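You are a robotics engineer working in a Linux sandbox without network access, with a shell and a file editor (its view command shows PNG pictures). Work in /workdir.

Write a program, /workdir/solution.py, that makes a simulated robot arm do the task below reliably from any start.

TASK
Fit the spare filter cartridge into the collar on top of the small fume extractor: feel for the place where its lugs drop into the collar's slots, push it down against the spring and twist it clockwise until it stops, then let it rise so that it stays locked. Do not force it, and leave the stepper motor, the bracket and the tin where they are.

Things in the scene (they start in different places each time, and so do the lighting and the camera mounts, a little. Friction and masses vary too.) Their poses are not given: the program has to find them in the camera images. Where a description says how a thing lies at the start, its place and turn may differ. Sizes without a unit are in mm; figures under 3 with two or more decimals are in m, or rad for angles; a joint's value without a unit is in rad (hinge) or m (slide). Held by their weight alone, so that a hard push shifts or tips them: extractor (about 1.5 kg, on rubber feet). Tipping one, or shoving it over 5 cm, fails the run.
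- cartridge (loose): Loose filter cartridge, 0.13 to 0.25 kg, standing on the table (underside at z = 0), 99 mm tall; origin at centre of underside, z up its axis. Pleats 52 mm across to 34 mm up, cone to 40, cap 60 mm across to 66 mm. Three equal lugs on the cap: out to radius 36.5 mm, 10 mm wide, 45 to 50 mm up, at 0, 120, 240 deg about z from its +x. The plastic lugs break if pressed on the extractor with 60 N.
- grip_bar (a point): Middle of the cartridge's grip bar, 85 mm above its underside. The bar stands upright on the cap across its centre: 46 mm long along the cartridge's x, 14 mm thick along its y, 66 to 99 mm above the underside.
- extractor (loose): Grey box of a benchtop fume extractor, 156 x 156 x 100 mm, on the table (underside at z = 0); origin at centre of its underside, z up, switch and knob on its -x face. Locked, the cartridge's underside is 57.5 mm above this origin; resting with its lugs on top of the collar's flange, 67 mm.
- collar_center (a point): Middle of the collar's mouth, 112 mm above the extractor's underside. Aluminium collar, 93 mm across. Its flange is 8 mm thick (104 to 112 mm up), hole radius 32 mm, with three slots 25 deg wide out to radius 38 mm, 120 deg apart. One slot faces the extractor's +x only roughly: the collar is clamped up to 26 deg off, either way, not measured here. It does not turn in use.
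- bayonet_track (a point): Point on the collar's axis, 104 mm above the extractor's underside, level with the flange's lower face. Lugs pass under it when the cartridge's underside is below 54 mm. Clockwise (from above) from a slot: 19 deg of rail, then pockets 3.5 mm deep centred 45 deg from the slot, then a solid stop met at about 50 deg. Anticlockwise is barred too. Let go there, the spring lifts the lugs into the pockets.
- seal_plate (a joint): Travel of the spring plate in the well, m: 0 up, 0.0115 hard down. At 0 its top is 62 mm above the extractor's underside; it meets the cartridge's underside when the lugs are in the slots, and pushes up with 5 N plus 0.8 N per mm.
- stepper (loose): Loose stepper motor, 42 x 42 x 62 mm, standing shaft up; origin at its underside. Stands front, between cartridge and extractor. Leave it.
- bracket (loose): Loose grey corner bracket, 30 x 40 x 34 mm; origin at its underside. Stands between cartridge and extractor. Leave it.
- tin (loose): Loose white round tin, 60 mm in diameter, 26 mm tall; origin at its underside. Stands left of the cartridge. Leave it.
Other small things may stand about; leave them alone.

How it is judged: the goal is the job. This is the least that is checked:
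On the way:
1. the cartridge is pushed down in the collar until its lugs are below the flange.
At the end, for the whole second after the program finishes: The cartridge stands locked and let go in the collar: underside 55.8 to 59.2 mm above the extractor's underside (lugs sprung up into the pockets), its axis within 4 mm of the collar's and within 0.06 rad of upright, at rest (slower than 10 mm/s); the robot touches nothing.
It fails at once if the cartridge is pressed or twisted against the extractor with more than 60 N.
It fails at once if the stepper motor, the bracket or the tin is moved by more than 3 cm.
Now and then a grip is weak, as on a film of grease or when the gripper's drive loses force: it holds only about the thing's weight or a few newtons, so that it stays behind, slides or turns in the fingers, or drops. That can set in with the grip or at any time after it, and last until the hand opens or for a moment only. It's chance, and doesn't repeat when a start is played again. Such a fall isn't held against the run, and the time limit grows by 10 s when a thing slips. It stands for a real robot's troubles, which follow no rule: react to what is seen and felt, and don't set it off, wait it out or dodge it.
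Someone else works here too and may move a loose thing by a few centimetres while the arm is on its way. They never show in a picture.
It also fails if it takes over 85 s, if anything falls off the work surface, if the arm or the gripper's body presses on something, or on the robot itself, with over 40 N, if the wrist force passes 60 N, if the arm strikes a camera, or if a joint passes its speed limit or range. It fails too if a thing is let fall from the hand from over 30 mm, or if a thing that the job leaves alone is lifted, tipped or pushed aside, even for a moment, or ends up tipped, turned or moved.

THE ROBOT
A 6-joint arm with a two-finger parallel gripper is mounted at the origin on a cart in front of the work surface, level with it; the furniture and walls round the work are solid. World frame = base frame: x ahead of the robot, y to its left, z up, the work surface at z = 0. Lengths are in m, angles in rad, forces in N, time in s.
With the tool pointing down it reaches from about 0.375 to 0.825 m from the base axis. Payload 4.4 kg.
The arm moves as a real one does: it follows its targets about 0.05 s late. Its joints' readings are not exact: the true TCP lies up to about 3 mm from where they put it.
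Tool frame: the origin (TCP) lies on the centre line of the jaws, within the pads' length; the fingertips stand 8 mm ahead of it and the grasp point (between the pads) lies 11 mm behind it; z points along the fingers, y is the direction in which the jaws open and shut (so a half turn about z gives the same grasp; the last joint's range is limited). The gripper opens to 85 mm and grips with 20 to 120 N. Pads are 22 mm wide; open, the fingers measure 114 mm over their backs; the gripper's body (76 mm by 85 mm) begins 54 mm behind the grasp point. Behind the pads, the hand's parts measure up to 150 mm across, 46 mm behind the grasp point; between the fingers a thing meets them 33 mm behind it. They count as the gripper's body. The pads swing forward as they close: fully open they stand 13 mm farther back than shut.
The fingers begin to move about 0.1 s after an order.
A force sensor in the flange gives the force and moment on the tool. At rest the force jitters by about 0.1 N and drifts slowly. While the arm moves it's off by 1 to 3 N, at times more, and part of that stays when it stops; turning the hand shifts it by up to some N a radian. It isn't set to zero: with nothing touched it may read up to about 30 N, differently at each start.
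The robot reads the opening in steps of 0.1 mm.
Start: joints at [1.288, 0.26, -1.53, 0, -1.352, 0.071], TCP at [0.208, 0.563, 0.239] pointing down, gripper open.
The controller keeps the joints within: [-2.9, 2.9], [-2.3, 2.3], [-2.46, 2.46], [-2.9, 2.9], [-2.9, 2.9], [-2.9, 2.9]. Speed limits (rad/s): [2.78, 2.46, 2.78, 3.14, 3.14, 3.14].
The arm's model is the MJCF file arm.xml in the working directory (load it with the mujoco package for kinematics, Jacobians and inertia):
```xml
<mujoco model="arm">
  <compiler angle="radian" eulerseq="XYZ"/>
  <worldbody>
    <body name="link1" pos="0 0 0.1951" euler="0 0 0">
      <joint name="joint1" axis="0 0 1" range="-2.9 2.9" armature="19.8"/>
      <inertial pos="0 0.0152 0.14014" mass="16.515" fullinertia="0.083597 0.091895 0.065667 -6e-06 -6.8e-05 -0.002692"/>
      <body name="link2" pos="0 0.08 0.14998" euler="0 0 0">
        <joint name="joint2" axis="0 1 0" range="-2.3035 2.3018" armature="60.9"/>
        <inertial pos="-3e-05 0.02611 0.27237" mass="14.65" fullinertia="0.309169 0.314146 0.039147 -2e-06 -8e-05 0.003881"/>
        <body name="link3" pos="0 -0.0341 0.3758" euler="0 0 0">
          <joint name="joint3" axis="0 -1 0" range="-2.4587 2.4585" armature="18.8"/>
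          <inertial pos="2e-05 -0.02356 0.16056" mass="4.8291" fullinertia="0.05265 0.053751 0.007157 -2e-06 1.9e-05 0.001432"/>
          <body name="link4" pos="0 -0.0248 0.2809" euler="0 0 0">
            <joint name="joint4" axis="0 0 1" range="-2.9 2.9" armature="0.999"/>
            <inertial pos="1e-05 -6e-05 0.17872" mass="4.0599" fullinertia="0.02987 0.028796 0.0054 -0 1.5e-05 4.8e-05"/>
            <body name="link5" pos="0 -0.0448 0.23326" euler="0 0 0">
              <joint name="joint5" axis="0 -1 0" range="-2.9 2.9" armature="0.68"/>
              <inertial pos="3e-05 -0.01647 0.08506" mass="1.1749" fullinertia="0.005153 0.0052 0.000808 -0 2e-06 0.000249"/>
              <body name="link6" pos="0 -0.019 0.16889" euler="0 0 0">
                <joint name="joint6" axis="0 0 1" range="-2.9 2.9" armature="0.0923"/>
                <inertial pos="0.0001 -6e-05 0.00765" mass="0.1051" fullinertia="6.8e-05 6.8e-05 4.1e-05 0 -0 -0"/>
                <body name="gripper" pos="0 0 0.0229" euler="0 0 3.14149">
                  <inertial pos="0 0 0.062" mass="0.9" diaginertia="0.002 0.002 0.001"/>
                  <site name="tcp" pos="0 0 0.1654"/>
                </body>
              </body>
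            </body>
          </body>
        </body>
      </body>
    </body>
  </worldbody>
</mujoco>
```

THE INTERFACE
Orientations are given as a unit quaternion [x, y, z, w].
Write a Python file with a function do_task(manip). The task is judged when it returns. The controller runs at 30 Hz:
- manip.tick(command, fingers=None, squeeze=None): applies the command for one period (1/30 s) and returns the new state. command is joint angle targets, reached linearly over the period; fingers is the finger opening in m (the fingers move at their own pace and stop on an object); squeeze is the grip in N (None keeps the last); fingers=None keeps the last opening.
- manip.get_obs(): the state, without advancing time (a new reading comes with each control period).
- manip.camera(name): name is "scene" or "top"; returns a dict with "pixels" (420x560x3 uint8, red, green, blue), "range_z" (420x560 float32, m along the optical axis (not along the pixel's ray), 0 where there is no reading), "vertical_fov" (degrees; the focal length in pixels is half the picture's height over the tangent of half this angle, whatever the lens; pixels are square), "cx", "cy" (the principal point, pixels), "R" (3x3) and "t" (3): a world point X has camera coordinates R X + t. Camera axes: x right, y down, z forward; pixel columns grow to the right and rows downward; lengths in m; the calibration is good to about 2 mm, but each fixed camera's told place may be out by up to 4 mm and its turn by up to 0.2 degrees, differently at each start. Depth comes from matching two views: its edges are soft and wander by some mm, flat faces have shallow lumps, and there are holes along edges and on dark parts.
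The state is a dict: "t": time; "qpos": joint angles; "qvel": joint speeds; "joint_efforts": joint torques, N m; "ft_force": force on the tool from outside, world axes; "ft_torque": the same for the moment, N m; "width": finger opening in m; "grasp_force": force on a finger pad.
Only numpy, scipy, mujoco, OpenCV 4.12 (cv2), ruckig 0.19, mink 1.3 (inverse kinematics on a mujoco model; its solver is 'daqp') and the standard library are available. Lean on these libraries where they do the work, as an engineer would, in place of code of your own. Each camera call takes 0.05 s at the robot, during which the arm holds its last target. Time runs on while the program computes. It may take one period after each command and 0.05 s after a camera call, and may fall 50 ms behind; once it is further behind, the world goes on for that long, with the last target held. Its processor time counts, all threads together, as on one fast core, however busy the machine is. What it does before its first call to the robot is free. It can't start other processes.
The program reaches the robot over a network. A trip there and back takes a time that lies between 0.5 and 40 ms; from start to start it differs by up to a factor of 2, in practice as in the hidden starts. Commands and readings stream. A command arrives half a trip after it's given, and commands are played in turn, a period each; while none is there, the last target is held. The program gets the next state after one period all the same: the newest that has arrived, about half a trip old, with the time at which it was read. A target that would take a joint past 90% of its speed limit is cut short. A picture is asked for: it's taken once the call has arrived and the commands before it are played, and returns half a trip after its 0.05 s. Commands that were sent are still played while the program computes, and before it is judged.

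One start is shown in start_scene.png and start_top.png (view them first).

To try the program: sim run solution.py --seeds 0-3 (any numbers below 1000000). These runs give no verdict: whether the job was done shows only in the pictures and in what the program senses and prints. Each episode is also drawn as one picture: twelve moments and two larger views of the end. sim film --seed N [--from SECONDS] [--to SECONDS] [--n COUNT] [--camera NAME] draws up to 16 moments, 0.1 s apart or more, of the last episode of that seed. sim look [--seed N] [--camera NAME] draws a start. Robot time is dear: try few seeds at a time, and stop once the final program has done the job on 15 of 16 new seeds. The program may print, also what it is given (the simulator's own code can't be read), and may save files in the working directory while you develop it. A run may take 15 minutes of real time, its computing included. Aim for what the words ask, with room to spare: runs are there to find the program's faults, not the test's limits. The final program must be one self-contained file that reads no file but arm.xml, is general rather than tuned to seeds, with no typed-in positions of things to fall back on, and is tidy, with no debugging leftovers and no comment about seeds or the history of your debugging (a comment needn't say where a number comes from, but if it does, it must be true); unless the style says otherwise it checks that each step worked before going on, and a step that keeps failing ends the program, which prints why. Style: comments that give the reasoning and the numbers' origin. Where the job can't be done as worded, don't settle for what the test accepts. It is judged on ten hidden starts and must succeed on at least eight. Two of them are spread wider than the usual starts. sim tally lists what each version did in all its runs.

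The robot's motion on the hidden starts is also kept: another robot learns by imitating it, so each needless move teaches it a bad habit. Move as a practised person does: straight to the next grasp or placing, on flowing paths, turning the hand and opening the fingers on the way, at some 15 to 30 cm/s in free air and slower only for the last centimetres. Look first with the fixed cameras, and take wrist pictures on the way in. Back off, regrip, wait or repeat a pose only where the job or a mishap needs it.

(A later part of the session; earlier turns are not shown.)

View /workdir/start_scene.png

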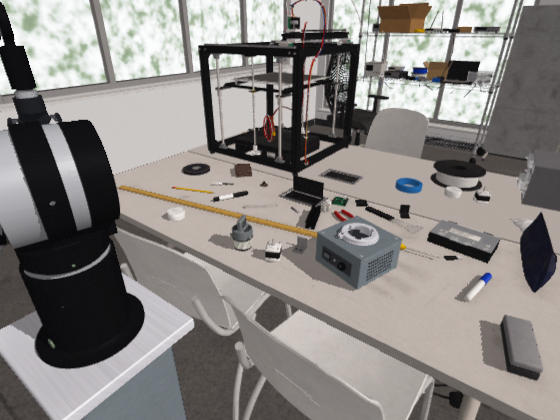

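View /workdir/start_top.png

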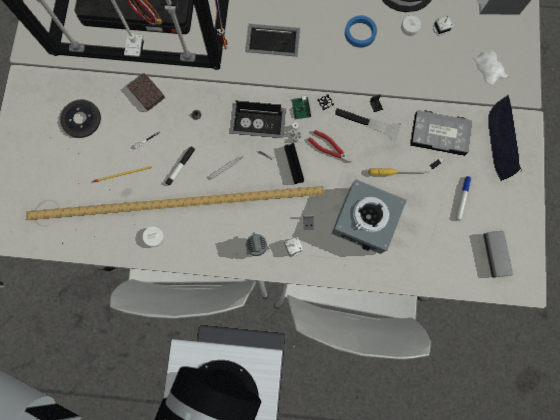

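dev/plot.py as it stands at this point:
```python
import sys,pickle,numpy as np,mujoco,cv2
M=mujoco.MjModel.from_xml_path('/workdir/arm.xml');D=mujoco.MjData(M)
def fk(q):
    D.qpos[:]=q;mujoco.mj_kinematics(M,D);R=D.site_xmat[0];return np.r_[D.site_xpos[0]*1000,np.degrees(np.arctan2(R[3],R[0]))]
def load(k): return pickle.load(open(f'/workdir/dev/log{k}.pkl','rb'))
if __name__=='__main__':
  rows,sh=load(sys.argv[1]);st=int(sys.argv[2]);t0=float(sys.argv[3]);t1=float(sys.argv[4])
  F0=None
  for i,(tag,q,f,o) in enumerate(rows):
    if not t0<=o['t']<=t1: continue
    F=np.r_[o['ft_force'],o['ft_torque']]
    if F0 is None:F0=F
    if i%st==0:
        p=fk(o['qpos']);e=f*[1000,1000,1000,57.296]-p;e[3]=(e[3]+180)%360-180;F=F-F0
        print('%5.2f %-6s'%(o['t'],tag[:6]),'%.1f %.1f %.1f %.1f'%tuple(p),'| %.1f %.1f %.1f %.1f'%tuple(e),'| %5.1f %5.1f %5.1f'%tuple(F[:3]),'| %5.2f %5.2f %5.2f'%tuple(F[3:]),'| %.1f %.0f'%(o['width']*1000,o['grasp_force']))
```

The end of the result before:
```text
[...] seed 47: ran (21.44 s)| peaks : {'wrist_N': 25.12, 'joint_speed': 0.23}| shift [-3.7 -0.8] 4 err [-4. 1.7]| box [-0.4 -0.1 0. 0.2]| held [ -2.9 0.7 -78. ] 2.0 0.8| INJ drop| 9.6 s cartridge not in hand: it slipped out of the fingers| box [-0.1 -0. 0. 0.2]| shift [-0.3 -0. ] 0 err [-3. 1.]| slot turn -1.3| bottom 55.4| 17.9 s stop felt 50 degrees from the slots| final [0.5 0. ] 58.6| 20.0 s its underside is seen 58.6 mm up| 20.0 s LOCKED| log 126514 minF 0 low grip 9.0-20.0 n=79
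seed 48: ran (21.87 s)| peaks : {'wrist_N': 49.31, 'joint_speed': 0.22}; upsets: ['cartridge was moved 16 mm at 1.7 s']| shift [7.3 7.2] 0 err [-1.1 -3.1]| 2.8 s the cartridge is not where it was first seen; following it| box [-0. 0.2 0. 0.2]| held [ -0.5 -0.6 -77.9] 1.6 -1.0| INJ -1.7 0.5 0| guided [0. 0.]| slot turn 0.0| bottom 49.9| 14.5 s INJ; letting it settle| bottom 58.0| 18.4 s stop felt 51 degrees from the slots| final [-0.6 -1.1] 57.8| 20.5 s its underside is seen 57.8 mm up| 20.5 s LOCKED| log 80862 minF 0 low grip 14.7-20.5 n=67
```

```bash
cd /workdir; python dev/plot.py 80862 2 13.2 19.2; python dev/plot.py 105472 2 4.5 7.5
```

```text
13.26 push   496.8 -447.5 128.1 76.0 | -0.3 0.2 -1.8 -0.0 |   0.1   0.4   0.2 |  0.03  0.02  0.03 | 13.2 53
13.32 push   496.8 -447.5 127.9 76.0 | -0.3 0.3 0.1 -0.0 |  -1.4   1.1  12.7 |  0.11  0.34  0.03 | 13.2 55
13.39 f      496.9 -447.5 128.1 76.0 | -0.3 0.3 -0.1 -0.0 |   0.8   0.5  -0.1 |  0.07 -0.11  0.02 | 13.2 53
13.46 f      496.9 -447.5 128.2 76.0 | -0.3 0.3 -0.2 -0.2 |   0.0   0.9   0.3 |  0.12 -0.02  0.03 | 13.2 53
13.53 f      496.7 -447.4 128.2 75.8 | -0.2 0.2 -0.2 -0.4 |   2.1  -1.5   0.2 | -0.31 -0.64  0.07 | 13.2 53
13.59 f      496.7 -447.4 128.2 75.5 | -0.2 0.1 -0.1 -0.7 |   2.5  -0.8   0.0 | -0.25 -0.69  0.07 | 13.2 53
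13.66 f      496.7 -447.4 128.2 74.7 | -0.2 0.1 -0.0 -1.1 |   2.9  -0.3  -0.1 | -0.09 -0.71  0.08 | 13.2 53
13.72 f      496.7 -447.4 128.2 73.6 | -0.2 0.1 0.1 -1.5 |   3.1   0.4   0.0 |  0.02 -0.78  0.10 | 13.2 53
13.79 f      496.7 -447.4 128.2 72.2 | -0.2 0.1 0.3 -1.9 |   3.7  -0.5  -0.2 |  0.05 -0.79  0.11 | 13.2 53
13.86 f      496.7 -447.4 128.2 70.4 | -0.2 0.1 0.4 -2.2 |   3.3   1.2   0.9 |  0.04 -0.82  0.08 | 13.2 53
13.93 f      496.5 -447.2 128.3 68.4 | -0.0 0.0 0.5 -2.4 |   3.7  -0.5  -0.7 | -0.22 -1.12  0.08 | 13.2 53
13.99 f      496.4 -447.1 128.6 66.2 | 0.1 -0.1 0.4 -2.4 |   3.6  -0.4  -0.4 | -0.04 -0.93  0.08 | 13.2 53
14.06 f      496.4 -447.1 128.9 64.1 | 0.1 -0.1 0.2 -2.3 |   3.3   0.3  -0.1 |  0.01 -0.90  0.11 | 13.2 53
14.12 f      496.5 -447.2 129.4 62.0 | 0.1 -0.1 -0.1 -2.1 |   2.5   0.6   0.0 |  0.18 -0.71  0.12 | 13.2 53
14.19 f      496.7 -447.3 129.8 60.2 | -0.1 0.1 -0.4 -1.8 |   2.0   1.4  -1.4 |  0.28 -0.61  0.11 | 13.2 53
14.26 f      496.8 -447.4 130.1 58.7 | -0.3 0.2 -0.6 -1.4 |   2.6   0.7  -1.7 |  0.24 -0.64  0.11 | 13.2 53
14.32 f      496.9 -447.5 130.1 57.6 | -0.3 0.2 -0.6 -1.0 |   2.6   1.4  -1.6 |  0.11 -0.74  0.10 | 13.2 53
14.39 f      496.9 -447.5 130.1 56.8 | -0.3 0.2 -0.6 -0.6 |   3.2   0.8  -2.0 |  0.06 -0.80  0.10 | 13.2 53
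14.46 f      496.9 -447.5 130.1 56.4 | -0.3 0.2 -0.5 -0.3 |   2.9   0.4  -1.6 |  0.05 -0.81  0.10 | 13.2 53
14.53 f      496.9 -447.5 130.1 56.2 | -0.3 0.2 -0.5 -0.2 |   2.9   0.4  -1.6 |  0.04 -0.82  0.10 | 13.2 53
14.59 regrip 496.9 -447.5 130.1 56.1 | -0.3 0.2 -0.5 -0.1 |   3.0   0.2  -1.5 |  0.06 -0.83  0.11 | 13.2 53
14.66 regrip 496.8 -447.5 130.1 56.1 | -0.3 0.2 -0.5 -0.1 |   2.5   0.6  -1.3 |  0.10 -0.72  0.09 | 13.8 22
14.72 regrip 496.8 -447.4 130.1 56.0 | -0.3 0.2 -0.5 -0.0 |   4.0  -0.5 -11.5 | -0.27 -0.88  0.05 | 22.8 0
14.79 regrip 496.4 -447.1 130.2 56.0 | 0.2 -0.2 -0.6 0.0 |   3.5  -0.0 -11.5 | -0.26 -0.81  0.03 | 32.8 0
14.86 regrip 496.6 -447.3 130.7 56.0 | -0.1 0.0 -1.1 0.0 |   3.4  -0.4 -11.4 | -0.27 -0.84  0.05 | 39.8 0
14.93 regrip 496.7 -447.3 130.8 56.0 | -0.1 0.1 -0.8 0.0 |   3.5  -0.7 -11.4 | -0.29 -0.85  0.04 | 40.0 0
14.99 regrip 496.7 -447.3 130.8 56.0 | -0.1 0.1 0.1 0.0 |   3.7  -0.7 -11.3 | -0.26 -0.84  0.04 | 40.0 0
15.06 regrip 496.7 -447.3 130.9 56.0 | -0.2 0.1 1.4 0.0 |   3.3  -0.7 -11.4 | -0.26 -0.84  0.03 | 40.0 0
15.12 regrip 496.4 -447.1 131.6 56.0 | 0.1 -0.1 2.4 0.0 |   3.4  -1.1 -11.7 | -0.24 -0.85  0.04 | 40.0 0
15.19 regrip 496.0 -446.8 133.0 56.0 | 0.5 -0.4 2.6 0.0 |   4.3  -0.8 -11.4 | -0.26 -0.82  0.03 | 40.0 0
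15.26 regrip 496.3 -447.0 134.9 56.0 | 0.3 -0.2 2.3 0.0 |   3.8  -0.6 -11.5 | -0.26 -0.86  0.03 | 40.0 0
15.32 regrip 496.5 -447.2 137.0 56.0 | -0.0 -0.0 1.7 0.0 |   3.9   0.0 -12.0 | -0.28 -0.85  0.06 | 40.0 0
15.39 regrip 496.7 -447.3 138.6 56.0 | -0.2 0.1 1.0 0.0 |   3.7  -0.5 -11.9 | -0.28 -0.84  0.03 | 40.0 0
15.46 regrip 496.7 -447.3 139.6 56.0 | -0.1 0.1 0.4 0.0 |   3.6  -0.6 -11.7 | -0.28 -0.84  0.04 | 40.0 0
15.53 regrip 496.6 -447.2 139.8 56.0 | -0.0 -0.0 0.2 0.0 |   3.6  -0.4 -11.5 | -0.26 -0.85  0.05 | 40.0 0
15.59 regrip 496.5 -447.2 139.8 56.0 | 0.0 -0.0 0.2 0.0 |   3.5  -0.8 -11.4 | -0.28 -0.85  0.04 | 40.0 0
15.66 regrip 496.5 -447.2 139.8 56.0 | 0.0 -0.1 0.2 0.0 |   3.8  -0.4 -11.3 | -0.28 -0.84  0.03 | 40.0 0
15.72 regrip 496.5 -447.2 139.8 56.0 | 0.1 -0.1 0.2 0.0 |   3.4  -0.5 -11.4 | -0.26 -0.85  0.06 | 40.0 0
15.79 regrip 496.5 -447.2 139.8 56.0 | 0.1 -0.1 0.2 0.0 |   3.4  -0.8 -11.7 | -0.28 -0.83  0.04 | 35.2 0
15.86 regrip 496.5 -447.2 139.8 56.0 | 0.1 -0.1 0.2 0.0 |   3.6  -0.8 -11.5 | -0.27 -0.84  0.04 | 25.5 0
15.93 regrip 496.5 -447.2 139.8 56.0 | 0.1 -0.1 0.2 0.0 |   3.5  -0.6 -11.7 | -0.28 -0.85  0.03 | 15.5 0
15.99 regrip 496.5 -447.2 139.9 56.0 | 0.0 -0.0 0.1 0.0 |   4.0  -0.8  -3.6 | -0.25 -0.92  0.06 | 12.9 54
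16.06 push   496.5 -447.2 139.9 56.0 | 0.0 -0.0 -0.5 0.0 |   4.1  -0.7  -3.7 | -0.23 -0.89  0.07 | 12.9 54
16.12 push   496.5 -447.2 139.9 56.0 | 0.0 -0.0 -1.5 0.0 |   3.8  -0.7  -3.6 | -0.24 -0.90  0.07 | 12.9 54
16.19 push   496.5 -447.2 139.9 56.0 | 0.0 -0.0 -2.4 0.0 |   3.8  -0.8  -3.6 | -0.25 -0.89  0.05 | 12.9 54
16.26 push   496.8 -447.4 139.9 56.0 | -0.2 0.2 -3.3 0.0 |   0.3   1.8  -3.0 |  0.38 -0.08  0.08 | 12.9 54
16.32 push   497.0 -447.6 139.8 56.0 | -0.5 0.4 -4.2 0.0 |   0.5   1.7  -2.6 |  0.38 -0.06  0.06 | 12.9 54
16.39 push   497.5 -448.0 139.4 56.0 | -1.0 0.8 -4.7 0.0 |   0.1   1.8  -1.5 |  0.39 -0.01  0.04 | 12.9 54
16.46 push   497.6 -448.1 138.2 56.0 | -1.1 0.8 -4.4 0.0 |   0.2   1.2  -0.6 |  0.31 -0.13  0.06 | 12.9 54
16.52 push   497.5 -448.0 136.6 56.0 | -0.9 0.7 -3.5 0.0 |   2.3   0.4  -0.1 |  0.05 -0.45  0.05 | 12.9 54
16.59 push   497.5 -448.1 136.0 56.0 | -1.0 0.9 0.2 0.0 |   0.1   1.7  44.1 |  0.37  0.00  0.05 | 12.9 61
16.66 twist  497.6 -448.1 136.4 56.0 | -1.2 0.9 0.1 -0.5 |   1.2   1.5  -0.2 |  0.36 -0.08  0.05 | 12.9 54
16.73 twist  497.1 -447.7 136.7 55.4 | -0.6 0.5 0.2 -1.3 |   5.1  -2.4  -0.6 | -0.66 -1.23  0.10 | 12.9 54
16.79 twist  496.8 -447.5 136.7 54.1 | -0.4 0.3 0.5 -2.1 |   4.0  -2.7  -1.0 | -0.59 -1.07  0.09 | 12.9 54
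16.86 twist  496.6 -447.3 136.7 52.0 | -0.2 0.1 0.7 -2.7 |   4.2  -2.6   0.0 | -0.42 -0.95  0.12 | 12.9 54
16.93 twist  496.4 -447.2 136.8 49.5 | -0.0 0.0 0.6 -2.8 |   3.7  -2.0  -1.0 | -0.30 -0.86  0.14 | 12.9 54
16.99 twist  496.4 -447.1 137.2 46.9 | 0.0 -0.0 0.4 -2.9 |   3.6  -1.2  -0.8 | -0.18 -0.77  0.13 | 12.9 54
17.06 twist  496.4 -447.1 137.5 44.3 | 0.0 -0.0 0.0 -2.9 |   3.6  -0.9  -0.6 | -0.17 -0.70  0.13 | 12.9 54
17.12 twist  496.4 -447.2 137.7 41.7 | -0.0 0.0 -0.2 -2.7 |   3.6  -1.0  -0.5 | -0.14 -0.71  0.12 | 12.9 54
17.19 twist  496.5 -447.2 137.9 39.3 | -0.1 0.0 -0.3 -2.3 |   3.2  -0.0  -1.4 | -0.15 -0.70  0.13 | 12.9 54
17.26 twist  496.5 -447.2 137.9 37.4 | -0.1 0.0 -0.4 -1.9 |   3.1  -0.4  -1.6 | -0.17 -0.72  0.13 | 12.9 54
17.32 twist  496.5 -447.2 137.9 35.8 | -0.1 0.0 -0.4 -1.6 |   2.8  -0.8  -1.3 | -0.18 -0.71  0.13 | 12.9 54
17.39 twist  496.5 -447.2 137.9 34.5 | -0.1 0.0 -0.3 -1.3 |   2.9  -1.3  -1.5 | -0.17 -0.72  0.13 | 12.9 54
17.46 twist  496.5 -447.2 137.9 33.5 | -0.1 0.0 -0.3 -1.1 |   3.1  -1.4  -1.5 | -0.17 -0.71  0.13 | 12.9 54
17.52 twist  496.5 -447.2 137.9 32.6 | -0.1 0.0 -0.4 -0.9 |   2.6  -0.9  -1.0 | -0.18 -0.70  0.13 | 12.9 54
17.59 twist  496.5 -447.2 137.9 31.9 | -0.1 0.0 -0.3 -0.8 |   2.8  -0.9  -1.1 | -0.18 -0.70  0.14 | 12.9 54
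17.66 twist  496.5 -447.2 137.9 31.3 | -0.1 0.0 -0.3 -0.7 |   3.0  -0.9  -1.1 | -0.17 -0.69  0.14 | 12.9 54
17.73 twist  496.5 -447.2 137.9 30.7 | -0.1 0.0 -0.3 -0.7 |   2.5  -1.0  -1.2 | -0.18 -0.70  0.14 | 12.9 54
17.79 twist  496.5 -447.2 137.9 30.1 | -0.1 0.0 -0.3 -0.7 |   2.6  -1.2  -1.6 | -0.18 -0.72  0.14 | 12.9 54
17.86 twist  496.5 -447.2 137.9 29.5 | -0.1 0.0 -0.3 -0.7 |   2.8  -1.1  -1.4 | -0.17 -0.71  0.12 | 12.9 54
17.93 twist  496.5 -447.2 137.9 28.9 | -0.1 0.0 -0.3 -0.7 |   2.2  -1.3  -1.6 | -0.18 -0.70  0.13 | 12.9 54
17.99 twist  496.5 -447.2 137.9 28.3 | -0.1 0.0 -0.3 -0.7 |   2.5  -1.0  -1.5 | -0.18 -0.69  0.14 | 12.9 54
18.06 twist  496.5 -447.2 137.9 27.7 | -0.1 0.0 -0.3 -0.7 |   2.5  -1.0  -1.7 | -0.18 -0.71  0.13 | 12.9 54
18.12 twist  496.5 -447.2 137.9 27.1 | -0.1 0.0 -0.3 -0.7 |   2.6  -0.7  -1.4 | -0.17 -0.69  0.15 | 12.9 54
18.19 twist  496.5 -447.2 137.9 26.5 | -0.0 0.0 -0.3 -0.7 |   1.5  -1.5  -0.9 | -0.14 -0.55  0.18 | 12.9 54
18.26 twist  496.4 -447.2 137.9 25.9 | -0.0 0.0 -0.3 -0.7 |  -0.9  -0.1  -0.7 |  0.01 -0.12  0.31 | 12.9 54
18.32 twist  496.4 -447.2 137.9 25.3 | -0.0 0.0 -0.3 -0.8 |  -2.4   1.0  -0.9 |  0.20  0.19  0.48 | 12.9 54
18.39 twist  496.4 -447.1 137.9 24.8 | -0.1 0.0 -0.3 -0.5 |  -2.9   1.2  -0.9 |  0.31  0.28  0.73 | 12.9 55
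18.46 twist  496.4 -447.1 137.9 24.6 | -0.1 0.0 -0.3 -0.2 |  -3.0   1.4  -0.9 |  0.34  0.29  0.78 | 12.9 55
18.52 twist  496.4 -447.1 137.9 24.6 | -0.1 0.0 -0.3 0.1 |  -3.0   1.3  -0.9 |  0.35  0.28  0.80 | 12.9 55
18.59 twist  496.4 -447.1 137.9 24.8 | -0.1 0.0 -0.3 0.5 |  -3.2   1.4  -0.8 |  0.33  0.28  0.65 | 12.9 55
18.66 twist  496.4 -447.1 137.9 25.4 | -0.1 0.0 -0.3 0.8 |  -2.8   1.5  -0.7 |  0.30  0.27  0.34 | 12.9 54
18.73 twist  496.4 -447.2 137.9 26.1 | -0.1 0.0 -0.3 0.9 |  -0.7  -0.2  -1.3 |  0.11 -0.01  0.09 | 12.9 54
18.79 twist  496.5 -447.2 137.9 26.8 | -0.1 0.1 -0.3 0.8 |   1.6  -1.1  -1.3 | -0.11 -0.45  0.01 | 12.9 54
18.86 twist  496.5 -447.2 137.9 27.5 | -0.1 0.1 -0.3 0.5 |   2.2  -1.5  -0.7 | -0.18 -0.63  0.02 | 12.9 54
18.93 twist  496.5 -447.2 137.9 27.8 | -0.1 0.1 -0.3 0.2 |   2.4  -1.4  -1.0 | -0.21 -0.66 -0.00 | 12.9 54
18.99 rise   496.5 -447.2 137.9 27.9 | -0.1 0.1 -0.3 0.1 |   2.3  -1.4  -1.0 | -0.22 -0.68  0.01 | 12.9 54
19.06 rise   496.5 -447.2 137.9 28.0 | -0.1 0.1 0.1 0.1 |   2.2  -1.3  -1.1 | -0.21 -0.70  0.01 | 12.9 54
19.12 rise   496.5 -447.2 138.0 28.0 | -0.1 0.1 0.7 0.1 |   2.0  -0.7  -1.2 | -0.08 -0.59  0.01 | 12.9 54
19.19 rise   496.3 -447.0 138.4 28.0 | 0.0 -0.1 0.9 0.0 |   3.8  -2.7  -1.6 | -0.60 -1.11  0.04 | 12.9 54
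 4.54 pick   481.5 56.2 77.5 34.7 | 0.3 0.0 0.5 -0.0 |  -0.4   0.5  -0.1 |  0.11  0.06  0.00 | 14.2 1
 4.61 pick   481.6 56.2 77.6 34.7 | 0.2 0.0 0.4 -0.0 |   0.7   0.8  11.5 |  0.21  0.03 -0.03 | 13.2 50
 4.67 carry  481.6 56.2 77.6 34.7 | 0.2 0.0 0.5 -0.0 |   0.5   0.7  11.4 |  0.22  0.03 -0.01 | 13.2 50
 4.74 carry  481.6 56.2 77.6 34.7 | 0.3 0.0 1.6 -0.0 |  -0.4   0.1  -1.3 |  0.02  0.06 -0.02 | 13.2 49
 4.81 carry  481.5 56.2 78.4 34.7 | 0.3 0.0 3.6 -0.0 |   0.4  -0.8  -2.0 | -0.01 -0.03 -0.01 | 13.8 13
 4.88 carry  480.7 56.0 81.1 34.7 | 1.2 0.2 6.1 -0.0 |  -0.0  -0.2  -2.7 | -0.06 -0.03 -0.04 | 13.9 9
 4.94 carry  480.9 56.0 86.6 34.7 | 0.9 0.2 5.0 -0.0 |   0.1   0.3  -1.9 |  0.02  0.04 -0.00 | 13.9 8
 5.01 carry  482.0 56.3 92.0 34.7 | -0.2 -0.1 2.1 -0.0 |   0.6  -0.2  -1.2 |  0.06  0.06 -0.02 | 13.9 6
 5.08 carry  482.6 56.4 95.0 34.7 | -0.8 -0.2 -0.3 -0.0 |   0.5  -0.3  -0.3 |  0.05  0.06 -0.03 | 13.9 6
 5.14 carry  482.6 56.4 95.4 34.7 | -0.8 -0.2 -0.9 -0.0 |   0.5  -0.0  -0.5 |  0.04  0.03 -0.03 | 13.8 8
 5.21 carry  482.5 56.3 95.2 34.7 | -0.7 -0.2 -1.8 -0.0 |   0.6  -0.2   0.5 | -0.00 -0.02 -0.04 | 13.8 9
 5.28 carry  482.4 56.3 94.0 34.7 | -0.6 -0.1 -2.9 -0.0 |   0.8   0.1   1.2 | -0.02  0.03 -0.04 | 13.8 9
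 5.34 carry  482.5 56.3 91.2 34.7 | -0.7 -0.2 -2.8 -0.0 |   0.4   0.1   0.5 |  0.03  0.01 -0.02 | 13.8 10
 5.41 carry  481.8 56.2 87.8 34.7 | -0.0 -0.0 -2.1 -0.0 |   0.1   0.2   0.3 | -0.11 -0.04 -0.03 | 13.8 11
 5.47 carry  481.4 56.1 84.6 34.7 | 0.4 0.1 -1.7 -0.0 |   0.5  -1.3   1.0 | -0.21 -0.15 -0.03 | 13.8 13
 5.54 carry  481.3 56.1 81.9 34.7 | 0.5 0.1 -1.6 -0.0 |   0.3  -0.7   0.6 | -0.18 -0.12 -0.02 | 13.9 9
 5.61 carry  481.5 56.1 79.7 34.7 | 0.3 0.1 -1.2 -0.0 |   1.3  -0.4   0.2 | -0.12 -0.08 -0.04 | 13.9 9
 5.67 carry  481.6 56.2 78.4 34.7 | 0.2 0.0 -0.3 -0.0 |   0.3   0.2   0.5 | -0.05  0.00 -0.02 | 13.9 9
 5.74 carry  481.8 56.2 78.2 34.7 | 0.0 -0.0 -0.2 -0.0 |  -0.3   0.2  -0.0 |  0.05  0.12 -0.02 | 13.9 9
 5.81 carry  481.8 56.2 78.2 34.7 | -0.0 -0.0 -0.2 -0.0 |  -0.5   0.4  -0.2 |  0.06  0.15 -0.01 | 13.9 9
 5.88 carry  481.9 56.2 78.2 34.7 | -0.1 -0.1 -0.2 -0.0 |   0.2   0.0  -0.2 | -0.00  0.02 -0.03 | 19.8 0
 5.94 carry  482.0 56.2 78.2 34.7 | -0.1 -0.1 -0.2 -0.0 |   0.3   0.1  -0.3 | -0.02  0.01 -0.02 | 29.6 0
 6.01 carry  481.9 56.2 78.2 34.7 | -0.1 -0.1 -0.2 -0.0 |   0.3  -0.1  -0.3 | -0.02 -0.00 -0.05 | 31.9 0
 6.08 carry  482.0 56.2 78.2 34.7 | -0.1 -0.1 -0.2 -0.0 |   0.7  -0.0  -0.3 | -0.02  0.02 -0.03 | 30.5 0
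 6.14 carry  482.0 56.2 78.2 34.7 | -0.1 -0.1 -0.2 -0.0 |   0.3   0.1  -0.3 | -0.01  0.01 -0.04 | 21.0 0
 6.21 carry  482.0 56.2 78.2 34.7 | -0.2 -0.1 -0.2 -0.0 |  -0.2  -0.2   9.7 | -0.05  0.37 -0.01 | 13.2 50
 6.28 carry  482.0 56.2 78.2 34.7 | -0.2 -0.1 -0.2 -0.0 |  -0.7  -1.1  16.0 | -0.08  0.35 -0.03 | 13.2 52
 6.34 carry  482.0 56.2 78.2 34.7 | -0.2 -0.0 -0.1 -0.0 |  -0.7  -1.0  16.2 | -0.08  0.37 -0.01 | 13.2 52
 6.41 carry  482.0 56.2 78.2 34.7 | -0.2 -0.1 0.9 -0.0 |  -0.9  -0.6  12.0 | -0.06  0.34 -0.02 | 13.2 51
 6.47 carry  482.2 56.3 78.7 34.7 | -0.4 -0.1 3.2 -0.0 |   1.7   0.9  -1.7 |  0.01 -0.07 -0.04 | 13.2 49
 6.54 carry  480.7 56.0 80.6 34.7 | 1.1 0.2 6.6 -0.0 |   0.8   0.4  -1.8 | -0.04  0.03 -0.04 | 13.2 49
 6.61 carry  479.8 55.8 85.5 34.7 | 2.0 0.4 9.6 -0.0 |   0.0   0.4  -2.5 | -0.03  0.04 -0.02 | 13.2 49
 6.67 carry  480.0 55.8 94.0 34.7 | 1.8 0.3 11.7 -0.0 |  -0.1   0.6  -2.3 | -0.02  0.01 -0.05 | 13.2 49
 6.74 carry  480.9 56.0 105.5 34.7 | 0.9 0.2 13.3 -0.0 |  -0.1   0.2  -2.1 | -0.04  0.00 -0.02 | 13.2 49
 6.81 carry  481.3 56.1 119.3 34.7 | 0.5 0.1 15.3 -0.0 |   1.2   0.2  -1.8 | -0.03 -0.01 -0.04 | 13.2 49
 6.88 carry  481.3 56.1 135.0 34.7 | 0.5 -0.8 17.1 0.1 |  -2.0   1.2  -1.6 |  0.01 -0.01 -0.01 | 13.2 49
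 6.94 carry  481.1 55.0 152.3 34.7 | 0.3 -2.9 17.9 0.4 |  -0.7   0.5  -2.9 |  0.02 -0.00 -0.01 | 13.2 49
 7.01 carry  480.9 51.6 170.1 35.0 | 0.0 -5.6 17.4 0.6 |   2.6   1.7  -2.3 |  0.02  0.01 -0.04 | 13.2 49
 7.08 carry  480.4 45.2 187.3 35.6 | -0.4 -8.8 15.8 0.9 |   0.1   1.5  -1.3 |  0.06 -0.01 -0.04 | 13.2 49
 7.14 carry  479.7 35.3 202.4 36.5 | -0.8 -12.1 12.9 1.2 |   0.2   1.3  -0.9 |  0.06 -0.01 -0.02 | 13.2 49
 7.21 carry  478.6 22.0 214.4 37.8 | -1.0 -14.4 9.4 1.5 |  -0.9   0.4  -1.8 |  0.01 -0.03  0.00 | 13.2 49
 7.28 carry  477.2 6.4 222.4 39.2 | -1.1 -15.7 6.2 1.6 |   0.6   0.1  -1.1 |  0.02 -0.03  0.00 | 13.2 49
 7.34 carry  475.6 -10.5 226.8 40.8 | -1.0 -16.3 3.7 1.7 |   1.1   1.4  -0.5 |  0.00 -0.04  0.00 | 13.2 49
 7.41 carry  474.0 -27.9 228.6 42.5 | -1.0 -16.5 1.9 1.7 |  -0.2   0.6  -1.2 | -0.02 -0.00  0.00 | 13.9 10
 7.47 carry  472.6 -45.4 228.7 44.1 | -1.2 -16.6 1.4 1.7 |   0.9  -0.3  -2.1 |  0.01 -0.09  0.03 | 13.0 55
```

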